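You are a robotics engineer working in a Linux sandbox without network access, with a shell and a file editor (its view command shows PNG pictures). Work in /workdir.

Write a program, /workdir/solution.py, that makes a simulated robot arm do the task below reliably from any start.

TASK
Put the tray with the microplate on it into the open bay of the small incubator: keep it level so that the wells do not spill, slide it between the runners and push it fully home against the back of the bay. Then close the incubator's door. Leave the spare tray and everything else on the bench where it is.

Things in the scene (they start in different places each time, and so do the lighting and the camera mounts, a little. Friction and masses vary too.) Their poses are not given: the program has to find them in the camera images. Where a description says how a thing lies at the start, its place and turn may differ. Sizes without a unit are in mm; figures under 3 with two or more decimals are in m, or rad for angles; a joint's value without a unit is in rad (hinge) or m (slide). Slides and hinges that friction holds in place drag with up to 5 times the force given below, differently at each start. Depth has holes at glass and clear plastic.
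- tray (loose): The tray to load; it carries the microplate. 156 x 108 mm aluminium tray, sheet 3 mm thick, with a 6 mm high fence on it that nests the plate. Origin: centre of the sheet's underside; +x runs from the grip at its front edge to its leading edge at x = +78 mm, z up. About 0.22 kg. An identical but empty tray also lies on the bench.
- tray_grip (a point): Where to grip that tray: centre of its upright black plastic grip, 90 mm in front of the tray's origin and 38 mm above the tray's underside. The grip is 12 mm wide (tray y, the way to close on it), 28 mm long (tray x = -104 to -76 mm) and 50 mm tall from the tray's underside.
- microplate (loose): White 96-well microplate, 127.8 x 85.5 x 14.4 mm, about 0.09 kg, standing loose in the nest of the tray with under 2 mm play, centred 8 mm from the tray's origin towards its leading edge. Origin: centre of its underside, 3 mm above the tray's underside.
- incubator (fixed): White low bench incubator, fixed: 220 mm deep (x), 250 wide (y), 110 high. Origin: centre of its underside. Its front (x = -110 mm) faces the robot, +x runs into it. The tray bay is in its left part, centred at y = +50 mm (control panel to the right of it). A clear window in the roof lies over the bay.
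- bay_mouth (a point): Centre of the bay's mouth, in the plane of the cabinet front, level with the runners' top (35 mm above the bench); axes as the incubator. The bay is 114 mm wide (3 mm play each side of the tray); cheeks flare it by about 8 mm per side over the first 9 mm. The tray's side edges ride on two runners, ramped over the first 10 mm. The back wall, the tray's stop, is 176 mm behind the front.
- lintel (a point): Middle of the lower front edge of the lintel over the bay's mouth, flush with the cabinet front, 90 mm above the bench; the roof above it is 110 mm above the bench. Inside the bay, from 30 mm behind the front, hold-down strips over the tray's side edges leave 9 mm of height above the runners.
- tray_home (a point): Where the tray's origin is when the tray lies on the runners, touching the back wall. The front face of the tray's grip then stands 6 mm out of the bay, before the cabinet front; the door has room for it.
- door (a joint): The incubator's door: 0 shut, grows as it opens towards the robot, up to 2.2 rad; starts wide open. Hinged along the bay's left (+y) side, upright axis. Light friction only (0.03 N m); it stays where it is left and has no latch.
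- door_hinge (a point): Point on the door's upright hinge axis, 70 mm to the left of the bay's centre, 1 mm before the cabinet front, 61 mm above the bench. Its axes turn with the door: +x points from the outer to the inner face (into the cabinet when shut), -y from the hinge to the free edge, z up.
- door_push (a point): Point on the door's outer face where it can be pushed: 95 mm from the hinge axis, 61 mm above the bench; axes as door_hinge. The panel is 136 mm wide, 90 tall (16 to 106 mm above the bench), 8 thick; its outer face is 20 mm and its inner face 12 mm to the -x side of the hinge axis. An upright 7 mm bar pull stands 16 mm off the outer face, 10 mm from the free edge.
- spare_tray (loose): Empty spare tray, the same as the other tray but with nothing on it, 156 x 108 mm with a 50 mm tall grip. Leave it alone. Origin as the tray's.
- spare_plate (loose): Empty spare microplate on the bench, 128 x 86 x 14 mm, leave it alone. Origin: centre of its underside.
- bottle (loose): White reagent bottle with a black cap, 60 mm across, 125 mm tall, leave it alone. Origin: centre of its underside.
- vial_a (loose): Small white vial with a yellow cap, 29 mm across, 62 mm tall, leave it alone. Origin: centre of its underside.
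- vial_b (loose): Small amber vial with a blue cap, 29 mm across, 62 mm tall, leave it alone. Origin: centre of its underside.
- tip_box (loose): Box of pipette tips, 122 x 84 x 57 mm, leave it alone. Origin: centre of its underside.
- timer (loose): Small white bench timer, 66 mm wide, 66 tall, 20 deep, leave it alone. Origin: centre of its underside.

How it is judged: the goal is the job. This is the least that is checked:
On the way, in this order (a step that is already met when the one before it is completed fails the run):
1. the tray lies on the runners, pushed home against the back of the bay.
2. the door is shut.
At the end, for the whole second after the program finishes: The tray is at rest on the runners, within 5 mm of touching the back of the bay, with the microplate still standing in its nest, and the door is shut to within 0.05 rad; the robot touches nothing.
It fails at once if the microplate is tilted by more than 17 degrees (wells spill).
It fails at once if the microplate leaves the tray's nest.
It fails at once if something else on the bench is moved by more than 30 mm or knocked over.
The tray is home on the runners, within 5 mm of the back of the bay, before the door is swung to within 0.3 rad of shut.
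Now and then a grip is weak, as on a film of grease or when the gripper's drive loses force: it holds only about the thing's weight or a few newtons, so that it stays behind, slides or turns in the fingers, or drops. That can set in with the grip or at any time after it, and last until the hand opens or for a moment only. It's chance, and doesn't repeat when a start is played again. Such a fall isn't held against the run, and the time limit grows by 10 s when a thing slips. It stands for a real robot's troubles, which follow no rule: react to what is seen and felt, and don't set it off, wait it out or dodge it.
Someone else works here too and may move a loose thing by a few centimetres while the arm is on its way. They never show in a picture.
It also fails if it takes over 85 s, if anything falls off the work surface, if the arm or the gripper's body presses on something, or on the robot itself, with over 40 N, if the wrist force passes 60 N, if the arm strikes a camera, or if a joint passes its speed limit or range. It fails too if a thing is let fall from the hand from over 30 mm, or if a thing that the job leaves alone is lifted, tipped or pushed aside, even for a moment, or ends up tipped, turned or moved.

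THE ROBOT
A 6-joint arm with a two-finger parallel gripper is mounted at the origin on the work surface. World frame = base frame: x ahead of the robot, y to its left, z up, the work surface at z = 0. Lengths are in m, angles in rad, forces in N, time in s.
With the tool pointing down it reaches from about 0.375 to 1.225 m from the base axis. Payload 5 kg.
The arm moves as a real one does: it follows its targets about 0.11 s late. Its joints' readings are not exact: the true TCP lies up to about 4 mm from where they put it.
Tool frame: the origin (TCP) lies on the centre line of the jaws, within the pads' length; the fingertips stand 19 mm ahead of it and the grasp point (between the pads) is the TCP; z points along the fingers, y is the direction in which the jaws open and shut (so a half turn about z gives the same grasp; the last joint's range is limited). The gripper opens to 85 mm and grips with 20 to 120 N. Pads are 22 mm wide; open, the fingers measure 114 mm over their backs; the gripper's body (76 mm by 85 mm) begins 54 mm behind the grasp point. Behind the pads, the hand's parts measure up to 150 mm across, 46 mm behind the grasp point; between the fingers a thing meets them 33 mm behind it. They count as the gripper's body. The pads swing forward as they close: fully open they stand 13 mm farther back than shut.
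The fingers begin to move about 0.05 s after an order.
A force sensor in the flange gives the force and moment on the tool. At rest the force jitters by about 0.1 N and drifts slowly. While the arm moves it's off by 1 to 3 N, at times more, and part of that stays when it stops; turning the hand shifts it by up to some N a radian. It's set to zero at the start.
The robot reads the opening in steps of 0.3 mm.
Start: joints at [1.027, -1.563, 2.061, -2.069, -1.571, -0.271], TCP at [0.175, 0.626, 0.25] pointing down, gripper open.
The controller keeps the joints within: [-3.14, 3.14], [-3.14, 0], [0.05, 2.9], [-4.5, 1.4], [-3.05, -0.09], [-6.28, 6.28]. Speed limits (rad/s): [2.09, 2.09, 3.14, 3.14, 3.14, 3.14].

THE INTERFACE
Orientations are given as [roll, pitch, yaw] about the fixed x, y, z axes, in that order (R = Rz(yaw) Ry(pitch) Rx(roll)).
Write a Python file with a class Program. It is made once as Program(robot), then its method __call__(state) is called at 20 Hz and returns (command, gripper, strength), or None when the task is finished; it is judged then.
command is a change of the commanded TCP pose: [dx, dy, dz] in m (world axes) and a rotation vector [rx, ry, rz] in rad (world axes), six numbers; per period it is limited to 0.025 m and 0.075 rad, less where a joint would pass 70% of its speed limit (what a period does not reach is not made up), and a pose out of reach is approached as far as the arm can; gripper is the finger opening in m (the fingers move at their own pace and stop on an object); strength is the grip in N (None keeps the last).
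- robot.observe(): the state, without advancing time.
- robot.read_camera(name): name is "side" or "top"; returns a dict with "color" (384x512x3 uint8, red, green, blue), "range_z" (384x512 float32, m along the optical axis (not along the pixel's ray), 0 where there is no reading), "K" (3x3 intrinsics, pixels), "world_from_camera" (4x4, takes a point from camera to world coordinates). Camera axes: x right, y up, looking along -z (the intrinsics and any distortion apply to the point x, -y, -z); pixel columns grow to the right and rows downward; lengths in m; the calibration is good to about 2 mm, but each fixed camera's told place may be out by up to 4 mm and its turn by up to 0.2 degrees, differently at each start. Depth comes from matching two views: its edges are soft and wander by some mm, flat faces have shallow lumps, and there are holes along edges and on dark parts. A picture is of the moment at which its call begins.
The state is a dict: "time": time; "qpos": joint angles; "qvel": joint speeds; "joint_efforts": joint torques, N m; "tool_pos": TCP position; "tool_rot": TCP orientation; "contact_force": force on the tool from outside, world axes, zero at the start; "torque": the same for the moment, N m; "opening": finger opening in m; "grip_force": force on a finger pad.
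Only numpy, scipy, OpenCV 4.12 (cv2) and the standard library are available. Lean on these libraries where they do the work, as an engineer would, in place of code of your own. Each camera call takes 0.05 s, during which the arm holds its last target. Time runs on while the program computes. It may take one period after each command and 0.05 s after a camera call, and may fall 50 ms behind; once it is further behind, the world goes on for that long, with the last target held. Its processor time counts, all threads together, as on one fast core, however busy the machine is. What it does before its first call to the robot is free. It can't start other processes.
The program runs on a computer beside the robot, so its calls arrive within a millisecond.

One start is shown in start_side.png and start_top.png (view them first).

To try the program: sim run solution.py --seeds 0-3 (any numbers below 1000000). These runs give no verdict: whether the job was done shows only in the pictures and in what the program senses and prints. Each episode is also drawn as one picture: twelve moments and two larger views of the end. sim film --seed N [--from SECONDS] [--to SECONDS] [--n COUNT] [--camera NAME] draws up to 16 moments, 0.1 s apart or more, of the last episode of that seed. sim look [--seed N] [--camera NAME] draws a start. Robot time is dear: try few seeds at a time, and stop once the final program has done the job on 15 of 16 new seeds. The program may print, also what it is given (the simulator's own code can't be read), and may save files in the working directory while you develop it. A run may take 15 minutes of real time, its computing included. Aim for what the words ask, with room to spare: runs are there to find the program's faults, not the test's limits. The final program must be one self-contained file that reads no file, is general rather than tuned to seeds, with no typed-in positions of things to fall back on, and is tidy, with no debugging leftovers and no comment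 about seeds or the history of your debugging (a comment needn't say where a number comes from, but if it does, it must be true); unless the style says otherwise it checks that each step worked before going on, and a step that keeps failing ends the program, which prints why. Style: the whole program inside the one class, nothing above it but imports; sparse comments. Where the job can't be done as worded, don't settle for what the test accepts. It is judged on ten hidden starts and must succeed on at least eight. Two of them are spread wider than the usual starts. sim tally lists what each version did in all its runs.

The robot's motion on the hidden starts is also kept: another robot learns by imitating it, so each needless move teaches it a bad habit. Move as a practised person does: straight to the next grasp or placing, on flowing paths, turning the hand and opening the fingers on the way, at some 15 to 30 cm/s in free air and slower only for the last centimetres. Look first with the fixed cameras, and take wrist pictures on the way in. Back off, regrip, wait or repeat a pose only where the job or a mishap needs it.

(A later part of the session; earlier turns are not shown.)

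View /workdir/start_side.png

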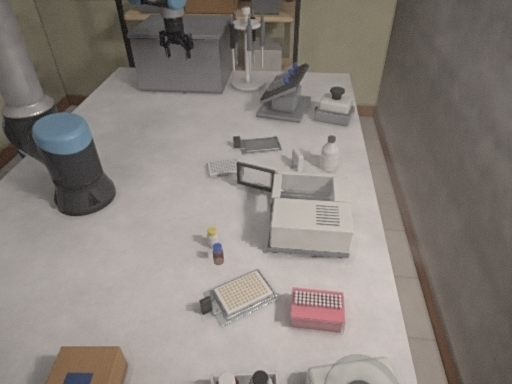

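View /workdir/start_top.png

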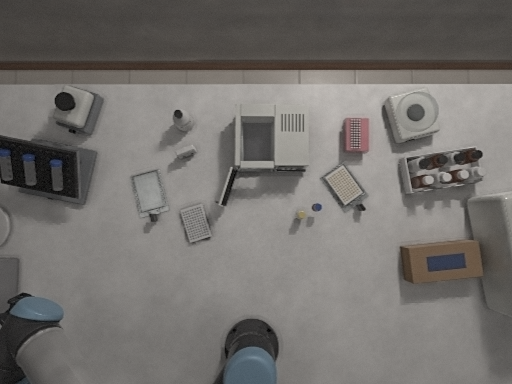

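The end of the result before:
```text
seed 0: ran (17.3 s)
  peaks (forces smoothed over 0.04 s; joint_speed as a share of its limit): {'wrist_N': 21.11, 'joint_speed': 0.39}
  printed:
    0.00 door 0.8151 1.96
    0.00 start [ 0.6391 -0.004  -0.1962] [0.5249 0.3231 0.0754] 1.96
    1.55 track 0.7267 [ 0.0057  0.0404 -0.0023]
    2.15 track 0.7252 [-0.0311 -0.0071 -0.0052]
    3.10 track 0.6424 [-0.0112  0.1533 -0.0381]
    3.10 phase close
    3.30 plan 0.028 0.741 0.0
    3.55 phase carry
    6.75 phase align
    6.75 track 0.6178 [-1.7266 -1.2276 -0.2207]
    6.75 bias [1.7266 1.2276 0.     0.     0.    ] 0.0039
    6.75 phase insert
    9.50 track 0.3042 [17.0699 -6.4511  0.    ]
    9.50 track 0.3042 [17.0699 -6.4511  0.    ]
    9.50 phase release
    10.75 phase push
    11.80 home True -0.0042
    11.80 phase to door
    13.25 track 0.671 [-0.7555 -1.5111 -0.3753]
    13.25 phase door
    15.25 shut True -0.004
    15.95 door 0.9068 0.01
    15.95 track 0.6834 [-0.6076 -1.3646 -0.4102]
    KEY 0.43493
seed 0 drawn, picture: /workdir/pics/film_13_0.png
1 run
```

View /workdir/pics/film_13_0.png

```bash
cd /workdir; cat > dev/dump.py <<'E'
import pickle,sys,numpy as np
d=pickle.load(open(f'/workdir/logs/s{sys.argv[1]}.pkl','rb')); a,b=float(sys.argv[2]),float(sys.argv[3]); k=int(sys.argv[4]) if len(sys.argv)>4 else 1
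bay=d['bay']; c,s=np.cos(bay[2]),np.sin(bay[2])
def L(p): x,y=p[:2]-bay[:2]; return '%7.1f %6.1f %6.1f %5.2f %4.2f'%((c*x+s*y)*1e3,(c*y-s*x)*1e3,p[2]*1e3,p[3]-bay[2],p[4])
for r in d['log'][::k]:
    if a<=r['time']<=b: print('%5.2f'%r['time'],L(r['hand']),'|',L(r['sent'])[:21],'| F %5.1f %5.1f %5.1f M %5.2f %5.2f %5.2f'%tuple(r['load']),'| %4.1f %4.0f'%(r['opening']*1e3,r['grip_force']))
E
python3 dev/dump.py 0 2.5 16
```

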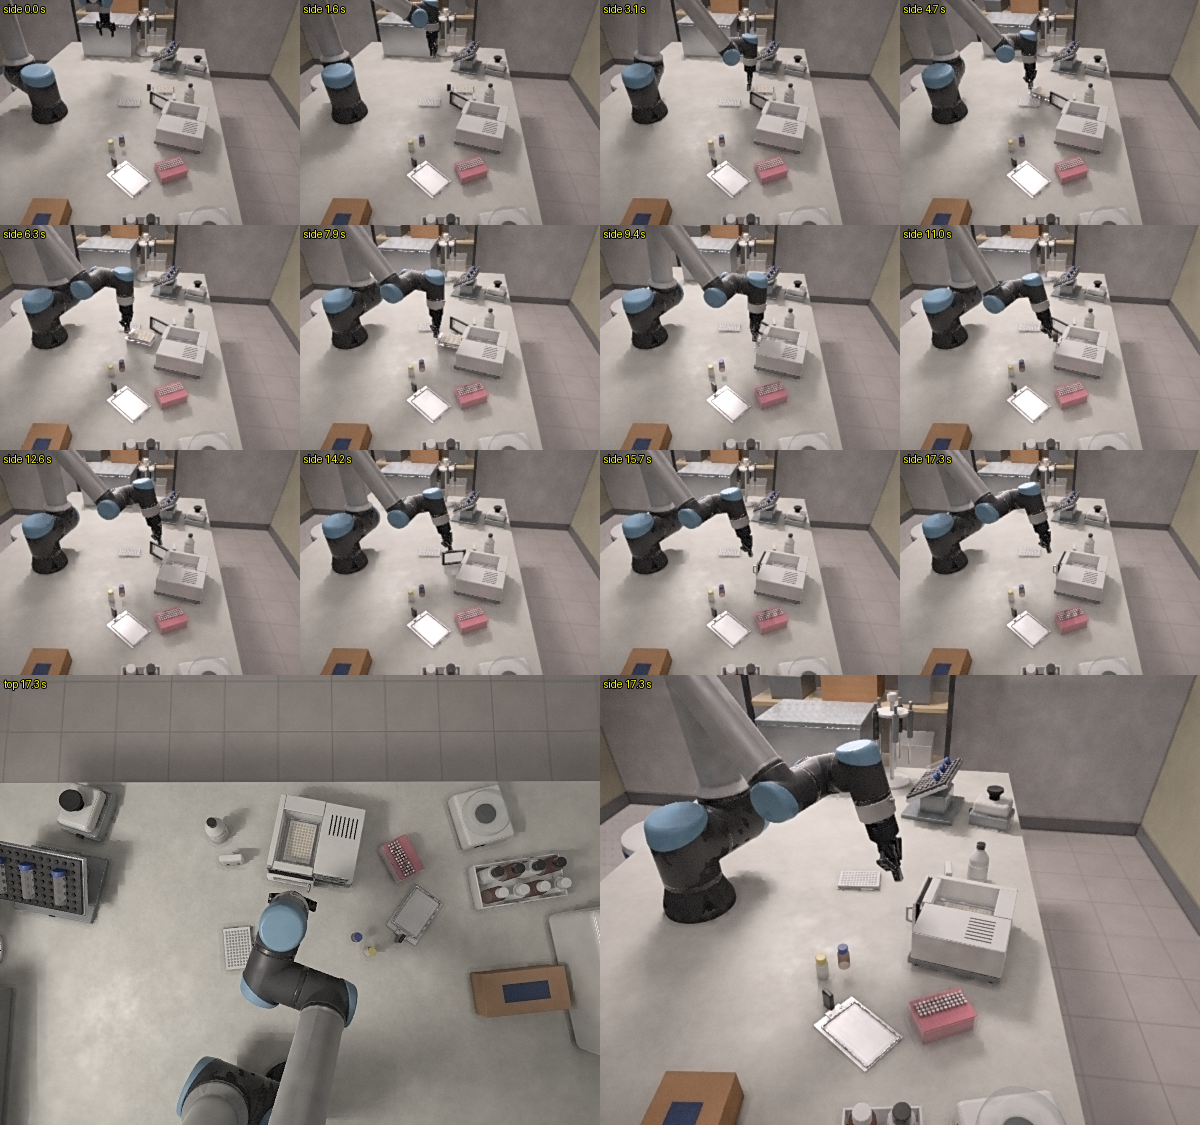

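```text
 2.50  -177.5  300.0  112.5  0.28 0.00 |  -176.0  298.7   78.9 | F   7.3  -9.6  -0.3 M -0.35 -0.30 -0.11 | 41.9    0
 2.55  -176.7  299.3  100.7  0.27 0.00 |  -175.9  298.6   70.6 | F   7.7  -9.5  -0.5 M -0.34 -0.29 -0.11 | 41.9    0
 2.60  -176.3  298.9   90.0  0.27 -0.00 |  -175.9  298.6   63.3 | F   7.2 -10.2  -0.5 M -0.33 -0.28 -0.10 | 41.9    0
 2.65  -176.1  298.7   80.4  0.27 -0.00 |  -175.8  298.6   56.9 | F   8.4  -9.4  -0.3 M -0.32 -0.27 -0.10 | 41.9    0
 2.70  -176.0  298.6   71.9  0.27 -0.00 |  -175.8  298.6   51.3 | F   7.7  -8.3  -1.3 M -0.31 -0.26 -0.10 | 41.9    0
 2.75  -175.9  298.6   64.6  0.27 -0.00 |  -175.8  298.6   46.3 | F   8.3  -8.3  -1.1 M -0.30 -0.27 -0.10 | 41.9    0
 2.80  -175.9  298.6   58.0  0.27 -0.00 |  -175.8  298.6   41.8 | F   8.7  -9.4  -1.2 M -0.32 -0.26 -0.10 | 41.9    0
 2.85  -175.9  298.5   52.2  0.27 -0.00 |  -175.8  298.6   39.2 | F   7.8 -10.2   0.4 M -0.32 -0.25 -0.10 | 41.9    0
 2.90  -175.9  298.5   47.1  0.27 -0.00 |  -175.8  298.6   38.3 | F   8.4  -9.9   0.0 M -0.30 -0.27 -0.10 | 41.9    0
 2.95  -175.9  298.5   43.1  0.27 -0.00 |  -175.8  298.6   38.0 | F   8.3  -9.0  -0.1 M -0.30 -0.27 -0.10 | 41.9    0
 3.00  -176.0  298.4   40.4  0.27 -0.00 |  -175.8  298.6   38.0 | F   7.4 -10.3  -0.3 M -0.30 -0.26 -0.10 | 41.9    0
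 3.05  -176.0  298.5   39.0  0.27 -0.00 |  -175.8  298.6   38.0 | F   8.0  -9.5  -0.0 M -0.30 -0.28 -0.10 | 41.9    0
 3.10  -176.0  298.5   38.3  0.27 -0.00 |  -175.8  298.6   38.0 | F   8.4  -8.7   0.1 M -0.30 -0.28 -0.10 | 41.9    0
 3.20  -175.9  298.5   38.0  0.27 -0.00 |  -175.8  298.6   38.0 | F   7.8  -9.5   0.2 M -0.31 -0.27 -0.10 | 41.9    0
 3.25  -175.9  298.6   38.0  0.27 -0.00 |  -175.8  298.6   38.0 | F   8.1  -9.5   0.2 M -0.31 -0.27 -0.10 | 36.2    0
 3.30  -175.8  298.6   38.0  0.27 -0.00 |  -175.8  298.6   38.0 | F   8.1  -9.3  -0.0 M -0.31 -0.28 -0.11 | 28.8    0
 3.35  -175.8  298.6   38.0  0.27 -0.00 |  -175.8  298.6   38.0 | F   8.1  -9.3   0.6 M -0.30 -0.27 -0.10 | 21.2    0
 3.40  -175.8  298.6   38.0  0.27 0.00 |  -175.8  298.6   38.0 | F   8.0  -8.9   0.4 M -0.21 -0.27 -0.10 | 13.6    0
 3.45  -175.6  298.7   38.3  0.27 0.00 |  -175.8  298.6   38.0 | F   7.7  -9.9   5.1 M -0.32 -0.21 -0.14 | 10.3   98
 3.50  -175.6  298.7   38.2  0.27 0.00 |  -175.8  298.6   38.0 | F   8.3  -9.2   3.1 M -0.22 -0.34 -0.14 | 10.3   98
 3.55  -175.6  298.7   38.2  0.27 0.00 |  -175.9  298.5   39.0 | F   8.4  -9.5   3.4 M -0.21 -0.35 -0.14 | 10.3   98
 3.60  -175.6  298.7   38.3  0.27 0.00 |  -176.0  298.5   41.8 | F   8.4  -9.3  -0.0 M -0.22 -0.47 -0.13 | 10.3   97
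 3.65  -175.9  298.6   38.5  0.27 -0.00 |  -176.8  298.0   46.2 | F   7.9  -9.2  -2.8 M -0.24 -0.28 -0.11 | 10.3   97
 3.70  -176.2  298.4   39.7  0.27 -0.00 |  -178.8  296.9   51.8 | F   7.8  -9.4  -4.6 M -0.31  0.03 -0.09 | 10.3   97
 3.75  -176.7  298.1   42.4  0.27 -0.00 |  -181.7  295.3   57.1 | F   8.4  -9.0  -5.4 M -0.29 -0.06 -0.09 | 10.3   97
 3.80  -177.8  297.5   46.5  0.26 -0.00 |  -185.6  293.1   61.4 | F   9.0  -9.5  -3.8 M -0.27 -0.12 -0.09 | 10.3   97
 3.85  -179.6  296.5   51.3  0.25 -0.00 |  -190.3  290.4   64.4 | F   9.6  -9.4  -3.4 M -0.27 -0.16 -0.08 | 10.3   97
 3.90  -182.3  294.9   56.1  0.24 -0.00 |  -195.5  287.5   65.9 | F   9.4  -9.9  -4.3 M -0.26 -0.18 -0.08 | 10.3   97
 3.95  -186.0  292.8   60.1  0.22 -0.00 |  -201.4  284.1   66.0 | F   9.2  -8.6  -3.2 M -0.29 -0.17 -0.09 | 10.3   97
 4.00  -190.4  290.4   63.1  0.20 -0.00 |  -208.1  280.1   66.0 | F   8.2  -8.0  -2.7 M -0.24 -0.15 -0.11 | 10.3   97
 4.05  -195.6  287.4   64.8  0.18 0.00 |  -214.9  276.1   66.0 | F  10.0  -9.1  -2.6 M -0.26 -0.16 -0.11 | 10.3   97
 4.10  -201.5  284.0   65.5  0.15 0.00 |  -221.5  272.1   66.0 | F  10.2 -10.1  -3.0 M -0.30 -0.13 -0.10 | 10.3   98
 4.15  -207.9  280.2   65.7  0.12 -0.00 |  -228.2  268.0   66.0 | F  10.1 -10.0  -3.6 M -0.26 -0.10 -0.10 | 10.3   97
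 4.20  -214.5  276.3   65.8  0.09 -0.00 |  -234.9  263.8   66.0 | F  11.0 -10.1  -2.1 M -0.27 -0.08 -0.13 | 10.3   97
 4.25  -221.2  272.2   65.8  0.06 -0.00 |  -241.5  259.5   66.0 | F  10.7 -10.4  -2.4 M -0.31 -0.12 -0.13 | 10.3   98
 4.30  -227.9  268.1   65.8  0.03 -0.00 |  -248.0  255.2   66.0 | F  11.2  -9.7  -2.7 M -0.28 -0.12 -0.12 | 10.3   97
 4.35  -234.5  264.0   65.8  0.00 -0.00 |  -254.6  250.8   66.0 | F  11.3 -10.1  -4.2 M -0.30 -0.09 -0.15 | 10.3   97
 4.40  -241.1  259.7   65.8 -0.03 -0.00 |  -261.1  246.3   66.0 | F   9.9  -8.9  -3.1 M -0.28 -0.13 -0.13 | 10.3   97
 4.45  -247.7  255.4   65.9 -0.06 -0.00 |  -267.5  241.7   66.0 | F  12.1  -8.4  -4.3 M -0.32 -0.14 -0.14 | 10.3   97
 4.50  -254.2  251.0   65.9 -0.09 -0.00 |  -273.9  237.0   66.0 | F  11.9  -9.1  -3.9 M -0.32 -0.11 -0.15 | 10.3   97
 4.55  -260.7  246.5   65.9 -0.12 -0.00 |  -280.3  232.1   66.0 | F  12.9  -7.5  -4.3 M -0.32 -0.15 -0.14 | 10.3   97
 4.60  -267.2  241.9   65.9 -0.15 -0.00 |  -286.5  227.1   66.0 | F  12.9  -8.1  -3.2 M -0.29 -0.13 -0.15 | 10.3   97
 4.65  -273.6  237.2   65.9 -0.18 -0.00 |  -292.7  222.0   66.0 | F  13.6  -8.7  -3.8 M -0.30 -0.17 -0.14 | 10.3   97
 4.70  -279.9  232.3   65.9 -0.21 -0.00 |  -298.7  216.6   66.0 | F  13.1 -10.1  -2.8 M -0.25 -0.18 -0.15 | 10.3   97
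 4.75  -286.1  227.3   65.9 -0.24 -0.00 |  -304.6  211.0   66.0 | F  13.4 -10.3  -2.1 M -0.29 -0.17 -0.17 | 10.3   97
 4.80  -292.3  222.1   65.9 -0.27 -0.00 |  -310.4  205.1   66.0 | F  13.5  -9.4  -4.1 M -0.29 -0.19 -0.15 | 10.3   97
 4.85  -298.4  216.7   65.9 -0.30 -0.00 |  -315.9  198.8   66.0 | F  14.6  -9.5  -4.0 M -0.27 -0.17 -0.17 | 10.3   97
 4.90  -304.2  211.1   65.9 -0.33 -0.00 |  -321.0  192.1   66.0 | F  15.1  -8.8  -2.8 M -0.27 -0.19 -0.16 | 10.3   97
 4.95  -309.9  205.1   65.9 -0.36 -0.00 |  -325.7  184.8   66.0 | F  14.8  -7.9  -3.4 M -0.26 -0.22 -0.15 | 10.3   97
 5.00  -315.4  198.8   65.9 -0.39 -0.00 |  -329.6  176.7   66.0 | F  15.4  -8.3  -3.0 M -0.26 -0.15 -0.16 | 10.3   97
 5.05  -320.5  192.0   65.9 -0.41 -0.00 |  -332.2  168.5   66.0 | F  14.5  -8.6  -3.7 M -0.22 -0.15 -0.16 | 10.3   97
 5.10  -325.0  184.7   65.9 -0.44 -0.00 |  -333.1  161.0   66.0 | F  12.9  -8.8  -4.6 M -0.29 -0.10 -0.18 | 10.3   97
 5.15  -328.7  176.9   65.9 -0.46 -0.00 |  -332.7  153.8   66.0 | F  12.9 -10.6  -4.7 M -0.37 -0.10 -0.20 | 10.3   97
 5.20  -331.2  169.2   65.9 -0.47 -0.00 |  -330.9  146.7   66.0 | F  15.5  -9.8  -4.6 M -0.40 -0.14 -0.17 | 10.3   97
 5.25  -332.3  161.7   65.8 -0.48 -0.00 |  -327.6  139.3   66.0 | F  15.7 -10.6  -2.8 M -0.41 -0.13 -0.18 | 10.3   97
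 5.30  -331.9  154.4   65.8 -0.49 -0.00 |  -322.7  131.5   66.0 | F  15.2  -8.2  -3.9 M -0.35 -0.09 -0.19 | 10.3   97
 5.35  -330.2  147.1   65.8 -0.48 -0.00 |  -316.9  124.3   66.0 | F  14.2  -8.3  -2.0 M -0.39 -0.08 -0.18 | 10.3   97
 5.40  -326.9  139.7   65.8 -0.48 -0.00 |  -310.8  117.7   66.0 | F  12.9  -8.5  -4.8 M -0.38 -0.12 -0.19 | 10.3   97
 5.45  -322.5  132.4   65.8 -0.46 -0.00 |  -304.5  111.3   66.0 | F  14.0  -9.3  -2.8 M -0.38 -0.16 -0.17 | 10.3   97
 5.50  -317.1  125.3   65.8 -0.44 -0.00 |  -298.2  105.0   66.0 | F  14.0 -10.5  -3.3 M -0.39 -0.19 -0.17 | 10.3   97
 5.55  -311.3  118.6   65.8 -0.42 -0.00 |  -291.9   98.7   66.0 | F  14.1  -8.3  -1.4 M -0.29 -0.22 -0.14 | 10.3   97
 5.60  -305.1  112.1   65.8 -0.40 -0.00 |  -285.6   92.4   66.1 | F  13.9  -8.9  -2.6 M -0.28 -0.22 -0.15 | 10.3   97
 5.65  -298.9  105.7   65.8 -0.38 -0.00 |  -279.2   86.1   66.3 | F  13.2  -9.3  -2.2 M -0.33 -0.20 -0.17 | 10.3   97
 5.70  -292.6   99.4   65.9 -0.36 -0.00 |  -272.9   79.8   66.8 | F  14.1  -9.2  -2.5 M -0.29 -0.21 -0.15 | 10.3   97
 5.75  -286.3   93.1   66.0 -0.34 -0.00 |  -266.6   73.5   67.4 | F  14.5  -9.6  -2.8 M -0.30 -0.21 -0.14 | 10.3   97
 5.80  -280.0   86.8   66.2 -0.31 -0.00 |  -260.3   67.2   68.0 | F  14.2  -8.8  -3.0 M -0.28 -0.18 -0.15 | 10.3   97
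 5.85  -273.7   80.5   66.7 -0.29 -0.00 |  -254.0   60.9   68.8 | F  13.7  -9.3  -3.6 M -0.29 -0.17 -0.15 | 10.3   97
 5.90  -267.4   74.2   67.2 -0.27 -0.00 |  -247.7   54.7   69.7 | F  13.9 -10.8  -2.1 M -0.30 -0.17 -0.14 | 10.3   97
 5.95  -261.1   67.9   67.9 -0.25 -0.00 |  -241.5   48.4   70.5 | F  14.4  -8.5  -2.5 M -0.31 -0.19 -0.14 | 10.3   97
 6.00  -254.8   61.6   68.6 -0.22 -0.00 |  -235.2   42.1   71.4 | F  13.6  -7.8  -2.3 M -0.34 -0.16 -0.14 | 10.3   97
 6.05  -248.5   55.3   69.4 -0.20 -0.00 |  -228.9   35.9   72.2 | F  12.3  -9.1  -2.8 M -0.30 -0.14 -0.14 | 10.3   97
 6.10  -242.2   49.1   70.3 -0.18 -0.00 |  -222.6   29.6   73.0 | F  12.3  -8.2  -2.5 M -0.29 -0.16 -0.14 | 10.3   97
 6.15  -235.9   42.8   71.1 -0.16 -0.00 |  -216.4   23.3   73.7 | F  11.3  -8.9  -2.4 M -0.28 -0.14 -0.15 | 10.3   97
 6.20  -229.7   36.6   71.9 -0.13 -0.00 |  -210.1   17.1   74.3 | F  11.5  -9.5  -2.5 M -0.30 -0.15 -0.13 | 10.3   97
 6.25  -223.4   30.3   72.7 -0.11 -0.00 |  -204.4   11.4   74.7 | F  10.4 -10.2  -2.7 M -0.31 -0.13 -0.14 | 10.3   97
 6.30  -217.1   24.1   73.4 -0.09 -0.00 |  -199.9    6.9   74.9 | F  10.4 -11.5  -3.0 M -0.33 -0.15 -0.11 | 10.3   97
 6.35  -211.1   18.1   73.9 -0.07 -0.00 |  -196.4    3.4   75.0 | F  11.0 -10.2  -2.2 M -0.35 -0.21 -0.13 | 10.3   97
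 6.40  -205.7   12.7   74.4 -0.05 -0.00 |  -194.1    1.1   75.0 | F  11.1 -10.2  -4.0 M -0.40 -0.24 -0.13 | 10.3   97
 6.45  -201.1    8.1   74.6 -0.03 -0.00 |  -193.1    0.1   75.0 | F  11.1  -9.8  -3.5 M -0.44 -0.24 -0.12 | 10.3   97
 6.50  -197.7    4.6   74.8 -0.02 -0.00 |  -193.0    0.0   75.0 | F  10.3 -10.4  -3.6 M -0.44 -0.26 -0.14 | 10.3   97
 6.55  -195.4    2.3   74.9 -0.01 -0.00 |  -193.0    0.0   75.0 | F  10.5 -11.1  -3.4 M -0.45 -0.23 -0.13 | 10.3   97
 6.60  -194.1    1.0   74.9 -0.00 -0.00 |  -193.0    0.0   75.0 | F  10.7 -10.2  -3.2 M -0.38 -0.18 -0.13 | 10.3   97
 6.65  -193.6    0.4   74.8 -0.00 -0.00 |  -193.0    0.0   75.0 | F  10.7  -9.6  -3.6 M -0.33 -0.14 -0.13 | 10.3   97
 6.70  -193.4    0.2   74.8 -0.00 -0.00 |  -193.0    0.0   75.0 | F  10.6  -9.1  -3.1 M -0.31 -0.11 -0.12 | 10.3   97
 6.75  -193.3    0.1   74.8 -0.00 -0.00 |  -190.0    0.4   75.0 | F  10.5  -8.8  -2.9 M -0.29 -0.10 -0.12 | 10.3   97
 6.85  -193.2    0.1   74.8 -0.00 -0.00 |  -188.0    0.6   75.0 | F   9.8  -9.1  -2.9 M -0.30  0.05 -0.12 | 10.3   97
 6.90  -192.2    0.3   74.7  0.00 -0.00 |  -186.0    0.9   75.0 | F   9.1  -9.7  -2.1 M -0.30  0.01 -0.12 | 10.3   97
 6.95  -190.4    0.5   74.7 -0.00 -0.00 |  -184.0    1.1   75.0 | F   9.7  -9.5  -2.7 M -0.31 -0.08 -0.12 | 10.3   97
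 7.00  -188.5    0.7   74.8  0.00 -0.00 |  -182.0    1.2   75.0 | F   9.9  -9.2  -3.2 M -0.31 -0.09 -0.12 | 10.3   97
 7.05  -186.5    0.9   74.8 -0.00 -0.00 |  -180.0    1.4   75.0 | F  10.3 -10.2  -2.9 M -0.31 -0.09 -0.12 | 10.3   97
 7.10  -184.5    1.1   74.8 -0.00 -0.00 |  -178.0    1.5   75.0 | F  10.1  -9.1  -2.8 M -0.30 -0.08 -0.12 | 10.3   97
 7.15  -182.5    1.2   74.8  0.00 -0.00 |  -176.0    1.5   75.0 | F  10.1  -9.2  -2.6 M -0.31 -0.09 -0.12 | 10.3   97
 7.20  -180.5    1.4   74.8  0.00 -0.00 |  -174.0    1.5   75.0 | F  10.0  -9.3  -3.3 M -0.30 -0.10 -0.12 | 10.3   97
 7.25  -178.5    1.5   74.8 -0.00 -0.00 |  -172.0    1.5   75.0 | F   9.9  -9.5  -4.1 M -0.31 -0.09 -0.12 | 10.3   97
 7.30  -176.5    1.5   74.8  0.00 -0.00 |  -170.0    1.5   75.0 | F  10.2  -9.8  -3.5 M -0.32 -0.09 -0.12 | 10.3   97
 7.35  -174.5    1.5   74.8  0.00 -0.00 |  -168.0    1.5   75.0 | F  10.7  -9.3  -2.6 M -0.32 -0.09 -0.12 | 10.3   97
 7.40  -172.5    1.6   74.8  0.00 -0.00 |  -166.0    1.5   75.0 | F  10.1  -9.6  -2.6 M -0.32 -0.10 -0.12 | 10.3   97
 7.45  -170.5    1.6   74.8 -0.00 -0.00 |  -164.0    1.5   75.0 | F  10.1  -9.3  -3.2 M -0.33 -0.09 -0.12 | 10.3   97
 7.50  -168.5    1.6   74.8  0.00 -0.00 |  -162.0    1.5   75.0 | F  10.3  -9.6  -3.0 M -0.30 -0.10 -0.12 | 10.3   97
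 7.55  -166.5    1.6   74.8 -0.00 -0.00 |  -160.0    1.5   75.0 | F  10.6  -9.2  -3.2 M -0.30 -0.10 -0.12 | 10.3   97
 7.60  -164.5    1.6   74.8 -0.00 -0.00 |  -158.0    1.5   75.0 | F  10.2  -9.4  -3.6 M -0.30 -0.10 -0.12 | 10.3   97
 7.65  -162.5    1.6   74.8 -0.00 -0.00 |  -156.0    1.5   75.0 | F   9.9  -9.9  -3.3 M -0.30 -0.10 -0.12 | 10.3   97
 7.70  -160.5    1.6   74.8 -0.00 -0.00 |  -154.0    1.5   75.0 | F  10.0  -9.3  -3.6 M -0.31 -0.10 -0.12 | 10.3   97
 7.75  -158.5    1.6   74.8 -0.00 -0.00 |  -152.0    1.5   75.0 | F   9.6  -9.4  -3.3 M -0.31 -0.10 -0.12 | 10.3   97
 7.80  -156.5    1.6   74.8 -0.00 -0.00 |  -150.0    1.5   75.0 | F  10.4  -8.9  -3.2 M -0.30 -0.09 -0.12 | 10.3   97
 7.85  -154.5    1.6   74.8  0.00 -0.00 |  -148.0    1.5   75.0 | F  10.5  -9.5  -3.1 M -0.31 -0.10 -0.12 | 10.3   97
 7.90  -152.5    1.6   74.8  0.00 -0.00 |  -146.0    1.5   75.0 | F   9.9  -8.9  -2.9 M -0.30 -0.10 -0.13 | 10.3   97
 7.95  -150.5    1.6   74.8  0.00 -0.00 |  -144.0    1.5   75.0 | F  10.0  -9.4  -3.1 M -0.31 -0.09 -0.12 | 10.3   97
 8.00  -148.5    1.6   74.8 -0.00 -0.00 |  -142.0    1.5   75.0 | F   9.7  -9.8  -3.2 M -0.31 -0.10 -0.12 | 10.3   97
 8.05  -146.5    1.6   74.8 -0.00 -0.00 |  -140.0    1.5   75.0 | F  10.1  -8.9  -3.8 M -0.30 -0.10 -0.12 | 10.3   97
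 8.10  -144.5    1.6   74.8 -0.00 -0.00 |  -138.0    1.5   75.0 | F  10.4  -9.0  -2.8 M -0.30 -0.10 -0.12 | 10.3   97
 8.15  -142.5    1.6   74.8 -0.00 -0.00 |  -136.0    1.5   75.0 | F   9.6  -9.8  -3.2 M -0.31 -0.10 -0.12 | 10.3   97
 8.20  -140.5    1.6   74.8 -0.00 -0.00 |  -134.0    1.5   75.0 | F   9.8  -9.5  -3.1 M -0.31 -0.09 -0.12 | 10.3   97
 8.25  -138.5    1.6   74.8 -0.00 -0.00 |  -131.6    1.5   75.0 | F  10.2 -10.2  -2.9 M -0.31 -0.09 -0.12 | 10.3   97
 8.30  -136.5    1.6   74.8 -0.00 -0.00 |  -128.7    1.5   75.0 | F  10.5  -9.8  -3.3 M -0.31 -0.07 -0.12 | 10.3   97
 8.35  -134.3    1.6   74.8 -0.00 -0.00 |  -125.1    1.5   75.0 | F   9.4 -10.7  -2.4 M -0.32 -0.06 -0.12 | 10.3   97
 8.40  -131.8    1.6   74.8  0.00 -0.00 |  -120.8    1.5   75.0 | F   9.7 -10.0  -2.7 M -0.30 -0.02 -0.11 | 10.3   97
 8.45  -128.9    1.6   74.7  0.00 -0.00 |  -115.9    1.5   75.0 | F   9.0  -9.7  -2.8 M -0.30 -0.01 -0.12 | 10.3   97
 8.50  -125.3    1.6   74.7  0.00 -0.00 |  -110.9    1.5   75.0 | F   9.8  -9.2  -3.3 M -0.30 -0.02 -0.12 | 10.3   97
 8.55  -121.1    1.6   74.7  0.00 -0.00 |  -105.9    1.5   75.0 | F   9.8  -9.9  -3.6 M -0.30 -0.03 -0.12 | 10.3   97
 8.60  -116.4    1.6   74.8  0.00 -0.00 |  -100.9    1.5   75.0 | F  10.4 -10.3  -3.7 M -0.33 -0.07 -0.12 | 10.3   97
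 8.65  -111.5    1.6   74.8  0.00 -0.00 |   -95.9    1.5   75.0 | F  10.4 -11.4  -4.2 M -0.30 -0.10 -0.12 | 10.3   97
 8.70  -106.6    1.6   74.8 -0.00 -0.00 |   -90.9    1.5   75.0 | F  10.2 -10.5  -2.8 M -0.32 -0.06 -0.12 | 10.3   97
 8.75  -101.6    1.6   74.8 -0.00 -0.00 |   -85.9    1.5   75.0 | F  11.0  -8.9  -3.2 M -0.27 -0.09 -0.13 | 10.3   97
 8.80   -96.6    1.6   74.8  0.00 -0.00 |   -80.9    1.5   75.0 | F  10.7  -9.2  -3.6 M -0.29 -0.09 -0.12 | 10.3   97
 8.85   -91.6    1.6   74.8 -0.00 -0.00 |   -75.9    1.5   75.0 | F   9.3  -9.3  -4.1 M -0.30 -0.08 -0.12 | 10.3   97
 8.90   -86.6    1.6   74.8 -0.00 -0.00 |   -70.9    1.5   75.0 | F  10.1 -10.3  -3.6 M -0.31 -0.07 -0.13 | 10.3   97
 8.95   -81.6    1.6   74.8 -0.00 -0.00 |   -65.9    1.5   75.0 | F   8.5 -11.0  -3.6 M -0.36 -0.08 -0.12 | 10.3   97
< truncated lines 129-139 >
...9.8  -3.7 M -0.31 -0.11 -0.13 | 10.3   97
 9.60   -43.9    1.6   74.7 -0.00 -0.00 |   -43.5    1.5   75.0 | F  10.3  -9.7  -3.3 M -0.32 -0.10 -0.12 | 10.3   97
 9.65   -43.8    1.6   74.8 -0.00 -0.00 |   -43.5    1.5   75.0 | F  10.4 -10.2   0.1 M -0.32 -0.35 -0.13 | 16.3    0
 9.70   -43.6    1.5   74.9 -0.00 -0.00 |   -43.5    1.5   75.0 | F  10.2 -10.0   0.0 M -0.33 -0.35 -0.12 | 23.7    0
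 9.75   -43.6    1.5   75.0 -0.00 -0.00 |   -43.5    1.5   75.0 | F   9.9 -10.3  -0.2 M -0.33 -0.35 -0.13 | 27.7    0
 9.80   -43.5    1.5   75.0 -0.00 0.00 |   -44.1    1.5   75.0 | F  10.1  -9.6  -0.5 M -0.32 -0.35 -0.12 | 28.0    0
 9.85   -43.5    1.5   75.0 -0.00 0.00 |   -45.7    1.5   74.8 | F  10.7  -9.8   0.0 M -0.33 -0.38 -0.12 | 28.0    0
 9.90   -43.7    1.5   75.0 -0.00 0.00 |   -48.2    1.5   74.7 | F  10.5  -9.7  -0.3 M -0.34 -0.43 -0.12 | 28.0    0
 9.95   -44.5    1.5   75.0 -0.00 0.01 |   -51.7    1.5   74.4 | F  11.1  -9.6  -0.0 M -0.32 -0.46 -0.13 | 28.0    0
10.00   -45.9    1.5   74.9 -0.00 0.02 |   -56.2    1.5   74.1 | F  11.7  -9.1  -0.3 M -0.32 -0.47 -0.13 | 28.0    0
10.05   -48.2    1.4   74.8 -0.00 0.04 |   -61.6    1.5   73.6 | F  11.7  -8.6   0.0 M -0.30 -0.44 -0.13 | 28.0    0
10.10   -51.5    1.4   74.5 -0.00 0.07 |   -67.6    1.5   73.2 | F  13.0  -9.5   1.0 M -0.29 -0.40 -0.14 | 28.0    0
10.15   -55.8    1.4   74.1 -0.00 0.10 |   -72.8    1.5   72.8 | F  12.0  -8.3   0.2 M -0.29 -0.33 -0.16 | 28.0    0
10.20   -60.9    1.4   73.5 -0.00 0.14 |   -76.9    1.5   72.5 | F  10.6  -8.9   0.8 M -0.29 -0.13 -0.18 | 28.0    0
10.25   -66.4    1.5   72.9 -0.00 0.18 |   -80.1    1.5   72.3 | F   8.5  -9.4   2.1 M -0.28  0.05 -0.19 | 28.0    0
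10.30   -71.6    1.5   72.4 -0.00 0.21 |   -82.3    1.5   72.1 | F  10.3 -10.2   2.8 M -0.27  0.18 -0.20 | 28.0    0
10.35   -75.9    1.6   72.0 -0.00 0.24 |   -83.4    1.5   72.0 | F  10.0 -10.7   1.6 M -0.27  0.28 -0.20 | 28.0    0
10.40   -79.3    1.6   71.8 -0.00 0.27 |   -83.5    1.5   72.0 | F   9.0  -9.1   2.8 M -0.26  0.32 -0.21 | 28.0    0
10.45   -81.7    1.6   71.7 -0.00 0.28 |   -83.5    1.5   72.0 | F   9.2  -8.9   2.1 M -0.25  0.37 -0.21 | 28.0    0
10.50   -83.0    1.6   71.6 -0.00 0.29 |   -83.5    1.5   72.0 | F  10.2  -9.5   3.4 M -0.25  0.33 -0.22 | 28.0    0
10.55   -83.4    1.6   71.8 -0.00 0.30 |   -83.5    1.5   72.0 | F  10.7  -9.4   3.2 M -0.26  0.27 -0.22 | 22.0    0
10.60   -83.6    1.6   71.8 -0.00 0.30 |   -83.5    1.5   72.0 | F  11.1  -9.4   3.5 M -0.26  0.24 -0.22 | 14.7    0
10.65   -83.6    1.6   71.9 -0.00 0.30 |   -83.5    1.5   72.0 | F  11.0  -9.5   3.4 M -0.26  0.22 -0.22 |  7.1    0
10.70   -83.6    1.5   72.0 -0.00 0.30 |   -83.5    1.5   72.0 | F  11.2  -9.5   3.1 M -0.26  0.23 -0.22 |  0.8    0
10.75   -83.6    1.5   72.0 -0.00 0.30 |   -82.5    1.5   72.0 | F  10.3  -9.5   3.2 M -0.26  0.24 -0.23 |  0.0    0
10.80   -83.5    1.6   72.0 -0.00 0.30 |   -79.7    1.5   72.0 | F  10.4  -9.7   3.0 M -0.25  0.26 -0.21 |  0.0    0
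10.85   -83.1    1.6   72.0  0.00 0.30 |   -75.7    1.5   72.0 | F   9.8  -9.8   2.9 M -0.25  0.31 -0.22 |  0.0    0
10.90   -81.7    1.6   71.9  0.00 0.30 |   -71.7    1.5   72.0 | F  10.2  -9.6   3.2 M -0.25  0.36 -0.22 |  0.0    0
10.95   -79.1    1.6   71.9  0.00 0.30 |   -67.7    1.5   72.0 | F  10.4  -9.9   2.8 M -0.25  0.31 -0.22 |  0.0    0
11.00   -75.8    1.6   71.9  0.00 0.30 |   -63.7    1.5   72.0 | F   9.7  -9.6   2.1 M -0.24  0.43 -0.21 |  0.0    0
11.05   -72.0    1.6   71.9 -0.00 0.30 |   -59.7    1.5   72.0 | F  10.4  -9.2   2.9 M -0.25  0.45 -0.22 |  0.0    0
11.10   -68.1    1.6   71.9 -0.00 0.30 |   -55.7    1.5   72.0 | F   9.7 -10.7   2.2 M -0.26  0.42 -0.21 |  0.0    0
11.15   -64.1    1.6   71.9 -0.00 0.30 |   -51.7    1.5   72.0 | F   8.8  -9.6   1.9 M -0.25  0.43 -0.21 |  0.0    0
11.20   -60.2    1.6   71.9 -0.00 0.30 |   -47.7    1.5   72.0 | F   8.5  -8.9   2.0 M -0.25  0.43 -0.21 |  0.0    0
11.25   -56.2    1.6   71.9 -0.00 0.30 |   -43.7    1.5   72.0 | F   9.4  -9.3   2.8 M -0.24  0.45 -0.21 |  0.0    0
11.30   -52.1    1.6   72.0  0.00 0.30 |   -39.7    1.5   72.0 | F   9.0 -10.4   3.2 M -0.24  0.44 -0.21 |  0.0    0
11.35   -48.1    1.6   72.0 -0.00 0.30 |   -35.7    1.5   72.0 | F   8.8  -9.8   3.0 M -0.24  0.42 -0.20 |  0.0    0
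11.40   -44.1    1.6   72.0 -0.00 0.30 |   -31.7    1.5   72.0 | F   9.5 -10.1   2.9 M -0.25  0.40 -0.21 |  0.0    0
11.45   -40.1    1.6   72.0 -0.00 0.30 |   -28.1    1.5   72.0 | F   9.4 -10.0   2.1 M -0.25  0.39 -0.21 |  0.0    0
11.50   -36.1    1.6   72.0 -0.00 0.30 |   -26.2    1.5   72.0 | F   9.4  -9.7   1.4 M -0.24  0.39 -0.21 |  0.0    0
11.55   -32.3    1.5   72.0 -0.00 0.30 |   -25.6    1.5   72.0 | F  10.1  -9.3   2.9 M -0.24  0.32 -0.20 |  0.0    0
11.60   -29.3    1.5   72.0 -0.00 0.30 |   -25.0    1.5   72.0 | F   9.9  -9.7   3.0 M -0.24  0.27 -0.21 |  0.0    0
11.65   -27.3    1.5   72.0 -0.00 0.30 |   -24.4    1.5   72.0 | F  10.1  -9.4   3.7 M -0.25  0.32 -0.21 |  0.0    0
11.70   -26.1    1.5   72.0 -0.00 0.30 |   -23.8    1.5   72.0 | F   9.6 -10.0   3.0 M -0.24  0.35 -0.21 |  0.0    0
11.75   -25.2    1.5   72.0 -0.00 0.30 |   -23.2    1.5   72.0 | F   9.0 -10.6   4.1 M -0.36  0.62 -0.25 |  0.0    1
11.80   -24.8    1.5   71.8 -0.00 0.30 |   -25.8    1.5   72.1 | F  -0.8 -11.3  10.7 M -0.77  2.55 -0.41 |  0.0    6
11.85   -24.6    1.5   71.7 -0.00 0.30 |   -28.4    1.5   73.0 | F  -7.3 -12.0  16.9 M -0.88  3.64 -0.46 |  0.0    9
11.90   -25.0    1.4   71.9 -0.00 0.30 |   -32.2    1.6   75.5 | F   7.5 -11.2   6.2 M -0.63  0.85 -0.35 |  0.0    2
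11.95   -26.4    1.5   72.4 -0.00 0.30 |   -36.2    2.0   80.1 | F  12.4  -9.8   1.9 M -0.26  0.16 -0.22 |  0.0    0
12.00   -29.1    1.5   73.7 -0.00 0.30 |   -39.7    2.9   87.0 | F  11.5 -10.3   1.4 M -0.28  0.21 -0.23 |  0.0    0
12.05   -32.5    1.7   76.4 -0.00 0.30 |   -42.6    4.8   95.9 | F  10.6  -9.6   0.6 M -0.29  0.27 -0.23 |  0.0    0
12.10   -36.0    2.3   81.1 -0.00 0.30 |   -44.6    8.2  106.1 | F  10.5 -10.3   0.7 M -0.32  0.32 -0.25 |  0.0    0
12.15   -39.3    3.4   87.7 -0.00 0.30 |   -45.8   13.0  115.8 | F  11.5 -10.4   1.2 M -0.35  0.33 -0.25 |  0.0    0
12.20   -42.0    5.6   96.0 -0.00 0.30 |   -46.5   19.0  124.1 | F  10.6 -11.4   3.5 M -0.36  0.33 -0.24 |  0.0    0
12.25   -43.8    9.0  105.2 -0.00 0.30 |   -46.8   25.9  131.0 | F   9.9  -9.1   2.7 M -0.36  0.30 -0.25 |  0.0    0
12.30   -45.1   13.6  114.3 -0.00 0.30 |   -47.1   34.2  136.6 | F   9.6 -10.2   2.6 M -0.36  0.26 -0.25 |  0.0    0
12.35   -45.8   19.3  122.5 -0.00 0.30 |   -47.2   44.8  141.5 | F  11.0  -9.6   2.9 M -0.37  0.24 -0.25 |  0.0    0
12.40   -46.3   26.3  129.5 -0.00 0.30 |   -47.3   57.6  145.5 | F   8.8 -10.5   2.3 M -0.41  0.24 -0.26 |  0.0    0
12.45   -46.6   34.9  135.5 -0.00 0.30 |   -47.2   71.3  148.3 | F   8.4 -11.4   4.8 M -0.44  0.24 -0.27 |  0.0    0
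12.50   -46.7   45.4  140.5 -0.00 0.30 |   -47.1   85.2  149.9 | F   9.7  -9.6   3.3 M -0.40  0.22 -0.27 |  0.0    0
12.55   -46.8   57.5  144.5 -0.00 0.30 |   -47.0   99.2  150.4 | F   9.8  -9.4   4.9 M -0.36  0.22 -0.25 |  0.0    0
12.60   -46.7   70.5  147.3 -0.00 0.30 |   -46.8  112.8  149.9 | F  10.7  -8.8   4.7 M -0.32  0.21 -0.24 |  0.0    0
12.65   -46.6   84.1  149.0 -0.00 0.30 |   -46.6  124.8  148.5 | F  10.5  -9.7   4.2 M -0.29  0.21 -0.23 |  0.0    0
12.70   -46.5   97.7  149.7 -0.00 0.30 |   -46.5  134.8  146.2 | F  10.3 -11.4   3.8 M -0.22  0.21 -0.21 |  0.0    0
12.75   -46.3  110.7  149.5 -0.00 0.30 |   -46.3  142.7  143.1 | F   8.9 -10.3   4.9 M -0.16  0.22 -0.18 |  0.0    0
12.80   -46.2  122.4  148.2  0.00 0.30 |   -46.2  148.2  139.1 | F   9.5  -8.6   3.9 M -0.13  0.21 -0.18 |  0.0    0
12.85   -46.2  132.4  146.0  0.00 0.30 |   -46.2  152.0  134.4 | F   9.4  -9.0   4.0 M -0.11  0.22 -0.18 |  0.0    0
12.90   -46.1  140.3  143.0  0.00 0.30 |   -46.1  154.5  128.2 | F  10.1  -8.7   3.3 M -0.11  0.23 -0.18 |  0.0    0
12.95   -46.0  146.3  139.1  0.00 0.30 |   -46.1  156.0  120.1 | F  10.3  -9.8   4.6 M -0.14  0.21 -0.19 |  0.0    0
13.00   -46.0  150.5  134.1  0.00 0.30 |   -46.1  156.4  112.5 | F  10.9  -9.9   4.5 M -0.14  0.20 -0.18 |  0.0    0
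13.05   -45.9  153.4  127.9  0.00 0.30 |   -46.1  156.5  106.6 | F  10.7  -9.6   4.4 M -0.17  0.20 -0.19 |  0.0    0
13.10   -45.9  155.1  120.7  0.00 0.30 |   -46.1  156.6  102.5 | F  10.6  -8.1   2.6 M -0.18  0.25 -0.20 |  0.0    0
13.15   -46.0  155.9  113.8  0.00 0.30 |   -46.1  156.6  100.4 | F  11.5  -9.8   2.5 M -0.21  0.26 -0.20 |  0.0    0
13.20   -46.2  156.3  108.1  0.00 0.30 |   -46.1  156.6  100.0 | F  10.3  -9.5   3.2 M -0.25  0.28 -0.21 |  0.0    0
13.25   -46.3  156.4  104.1  0.00 0.30 |   -49.4  154.6  100.0 | F  10.3  -9.5   2.4 M -0.26  0.30 -0.22 |  0.0    0
13.35   -46.4  156.4  100.6  0.00 0.30 |   -53.3  152.2  100.0 | F  11.3  -9.4   3.4 M -0.21  0.17 -0.20 |  0.0    0
13.40   -47.5  155.7  100.2 -0.00 0.30 |   -58.4  148.5  100.0 | F  11.2  -9.0   3.3 M -0.18  0.14 -0.19 |  0.0    0
13.45   -50.1  154.1  100.0 -0.00 0.30 |   -64.2  143.8  100.0 | F  10.8  -8.0   4.3 M -0.17  0.13 -0.19 |  0.0    0
13.50   -53.8  151.5  100.1  0.00 0.30 |   -69.6  138.6  100.0 | F  10.9  -8.3   2.9 M -0.16  0.15 -0.19 |  0.0    0
13.55   -58.5  148.0  100.1  0.00 0.30 |   -74.5  133.0  100.0 | F  10.6  -8.1   3.1 M -0.18  0.19 -0.19 |  0.0    0
13.60   -63.7  143.6  100.0  0.00 0.30 |   -79.1  127.0  100.0 | F  10.4  -8.8   2.1 M -0.20  0.23 -0.20 |  0.0    0
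13.65   -68.8  138.6  100.1  0.00 0.30 |   -83.1  120.7  100.0 | F  10.8  -8.5   2.0 M -0.06 -0.02 -0.14 | -0.0    1
13.70   -73.6  133.1  100.2  0.00 0.30 |   -86.7  114.1  100.0 | F  12.0  -8.6   3.3 M -0.07 -0.05 -0.15 | -0.0    0
13.75   -78.1  127.2  100.2  0.00 0.30 |   -89.7  107.2  100.0 | F  11.7  -7.2   3.7 M  0.12 -0.21 -0.08 | -0.0    1
13.80   -82.2  120.9  100.2  0.00 0.30 |   -92.2  100.1  100.0 | F  11.4  -9.3   4.3 M  0.13 -0.16 -0.08 | -0.0    1
13.85   -85.7  114.4  100.2  0.00 0.30 |   -94.1   92.9  100.0 | F  11.0  -7.6   3.8 M  0.15 -0.10 -0.08 | -0.0    1
13.90   -88.8  107.6  100.2  0.00 0.30 |   -95.5   85.5  100.0 | F  10.8  -8.5   3.5 M  0.17 -0.08 -0.07 | -0.0    1
13.95   -91.3  100.6  100.2  0.00 0.30 |   -96.3   78.1  100.0 | F  10.1  -7.6   3.7 M  0.26 -0.11 -0.01 | -0.0    1
14.00   -93.3   93.4  100.1  0.00 0.30 |   -96.5   70.6  100.0 | F  11.1  -6.3   4.4 M  0.31 -0.06 -0.01 | -0.0    1
14.05   -94.7   86.1  100.1  0.00 0.30 |   -96.1   63.1  100.0 | F  10.4  -6.3   3.2 M  0.33 -0.00 -0.00 | -0.0    1
14.10   -95.6   78.7  100.1  0.00 0.30 |   -95.2   55.6  100.0 | F  10.3  -6.4   4.8 M  0.33  0.06  0.00 | -0.0    1
14.15   -95.9   71.3  100.1  0.00 0.30 |   -93.6   48.3  100.0 | F  10.1  -5.4   3.1 M  0.33  0.11 -0.00 | -0.0    1
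14.20   -95.6   63.8  100.1  0.00 0.30 |   -91.6   41.1  100.0 | F  10.4  -6.6   3.1 M  0.32  0.17 -0.01 | -0.0    1
14.25   -94.7   56.5  100.1  0.00 0.30 |   -88.9   34.1  100.0 | F  10.7  -7.2   3.0 M  0.33  0.20 -0.01 | -0.0    1
14.30   -93.3   49.2  100.0  0.00 0.30 |   -85.8   27.3  100.0 | F  10.1  -6.4   3.4 M  0.31  0.25 -0.02 | -0.0    1
14.35   -91.3   42.0  100.0  0.00 0.30 |   -82.1   20.7  100.0 | F  10.2  -7.0   3.1 M  0.31  0.29 -0.03 | -0.0    1
14.40   -88.7   35.0  100.0  0.00 0.30 |   -77.9   14.5  100.0 | F  10.7  -8.4   2.7 M  0.30  0.33 -0.03 | -0.0    1
14.45   -85.6   28.2  100.0  0.00 0.30 |   -73.3    8.6  100.0 | F   9.2  -6.8   2.5 M  0.35  0.40  0.00 | -0.0    1
14.50   -82.1   21.7   99.9  0.00 0.30 |   -68.2    3.1  100.0 | F   9.4  -6.2   3.8 M  0.32  0.44 -0.01 | -0.0    1
14.55   -78.0   15.5   99.9  0.00 0.30 |   -62.7   -2.0  100.0 | F   9.5  -7.2   2.7 M  0.28  0.49 -0.02 | -0.0    1
14.60   -73.4    9.6   99.9  0.00 0.30 |   -56.8   -6.7  100.0 | F   8.9  -6.8   3.2 M  0.25  0.51 -0.04 | -0.0    1
14.65   -68.4    4.1   99.9  0.00 0.30 |   -51.1  -10.6  100.0 | F   8.5  -8.2   3.2 M  0.23  0.56 -0.05 | -0.0    1
14.70   -63.0   -1.0   99.9 -0.00 0.30 |   -46.6  -13.2  100.0 | F   9.0  -7.9   2.5 M  0.17  0.56 -0.06 | -0.0    1
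14.75   -57.4   -5.6   99.9 -0.00 0.30 |   -43.6  -14.8  100.0 | F   9.1  -8.9   3.2 M  0.10  0.52 -0.09 | -0.0    1
14.80   -52.2   -9.3  100.0 -0.00 0.30 |   -42.4  -15.4  100.0 | F   9.4  -8.9   3.7 M  0.03  0.47 -0.12 | -0.0    1
14.85   -47.9  -12.1  100.0 -0.00 0.30 |   -41.8  -15.7  100.0 | F   9.3  -9.1   2.6 M -0.02  0.43 -0.14 | -0.0    1
14.90   -45.0  -13.9  100.0 -0.00 0.30 |   -41.3  -15.9  100.0 | F   9.3  -9.4   2.8 M -0.02  0.42 -0.13 | -0.0    1
14.95   -43.3  -14.9  100.0 -0.00 0.30 |   -40.7  -16.2  100.0 | F   9.1  -8.8   2.8 M  0.00  0.46 -0.13 | -0.0    1
15.00   -42.2  -15.4   99.9 -0.00 0.30 |   -40.2  -16.5  100.0 | F   8.8  -8.7   2.9 M  0.02  0.50 -0.12 | -0.0    1
15.05   -41.5  -15.8   99.9 -0.00 0.30 |   -39.6  -16.7  100.0 | F   8.9  -8.8   3.7 M  0.02  0.53 -0.12 | -0.0    1
15.10   -40.9  -16.1   99.9 -0.00 0.30 |   -39.1  -17.0  100.0 | F   8.9  -7.8   3.6 M  0.03  0.54 -0.12 | -0.0    1
15.15   -40.4  -16.4   99.9 -0.00 0.30 |   -38.5  -17.2  100.0 | F   7.9  -8.4   3.1 M  0.03  0.56 -0.11 | -0.0    1
15.20   -39.8  -16.6   99.9  0.00 0.30 |   -38.0  -17.4  100.0 | F   5.0  -7.1   4.6 M  0.52  1.46  0.06 | -0.0    3
15.25   -39.6  -16.7   99.7  0.00 0.30 |   -40.5  -16.8  100.1 | F  -3.4  -4.2  12.3 M  1.09  3.00  0.26 | -0.0    7
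15.30   -39.4  -16.8   99.6  0.00 0.30 |   -43.1  -16.9  101.1 | F  -9.2  -3.2  18.0 M  1.47  4.09  0.38 | -0.0   10
15.35   -39.9  -16.7   99.8  0.00 0.30 |   -47.2  -17.1  103.1 | F   6.9  -6.4   4.9 M  0.68  1.07  0.12 | -0.0    2
15.40   -41.3  -16.9  100.4  0.00 0.30 |   -52.5  -17.4  106.5 | F  11.3  -9.8   2.9 M -0.26  0.15 -0.22 |  0.0    0
15.45   -43.9  -17.0  101.6  0.00 0.30 |   -58.7  -17.8  111.7 | F  11.9  -8.7   2.8 M -0.25  0.15 -0.21 |  0.0    0
15.50   -47.9  -17.2  103.8  0.00 0.30 |   -65.0  -18.1  119.1 | F  11.9 -10.1   2.6 M -0.26  0.17 -0.22 |  0.0    0
15.55   -52.9  -17.5  107.3 -0.00 0.30 |   -70.3  -18.3  127.7 | F  11.2 -10.9   0.9 M -0.26  0.22 -0.22 |  0.0    0
15.60   -58.7  -17.8  112.6 -0.00 0.30 |   -73.8  -18.4  135.3 | F  11.7 -10.5   2.2 M -0.25  0.29 -0.22 |  0.0    0
15.65   -64.2  -18.0  119.4 -0.00 0.30 |   -76.1  -18.4  141.5 | F  11.8 -11.1   1.9 M -0.26  0.31 -0.22 |  0.0    0
15.70   -69.0  -18.2  126.9 -0.00 0.30 |   -77.5  -18.5  146.2 | F   9.9  -9.6   3.4 M -0.25  0.33 -0.22 |  0.0    0
15.75   -72.5  -18.3  134.0  0.00 0.30 |   -78.3  -18.5  149.0 | F  11.3  -9.9   3.1 M -0.26  0.31 -0.21 |  0.0    0
15.80   -75.0  -18.4  140.1  0.00 0.30 |   -78.5  -18.5  150.0 | F  10.1  -9.0   3.6 M -0.26  0.28 -0.21 |  0.0    0
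15.85   -76.6  -18.4  144.7  0.00 0.30 |   -78.5  -18.5  150.0 | F  10.2  -9.3   3.8 M -0.26  0.26 -0.22 |  0.0    0
15.90   -77.5  -18.4  147.7  0.00 0.30 |   -78.5  -18.5  150.0 | F  10.6  -9.3   3.3 M -0.26  0.25 -0.21 |  0.0    0
15.95   -78.0  -18.4  149.2  0.00 0.30 |   -78.5  -18.5  150.0 | F  10.4  -8.9   3.1 M -0.25  0.25 -0.21 |  0.0    0
```

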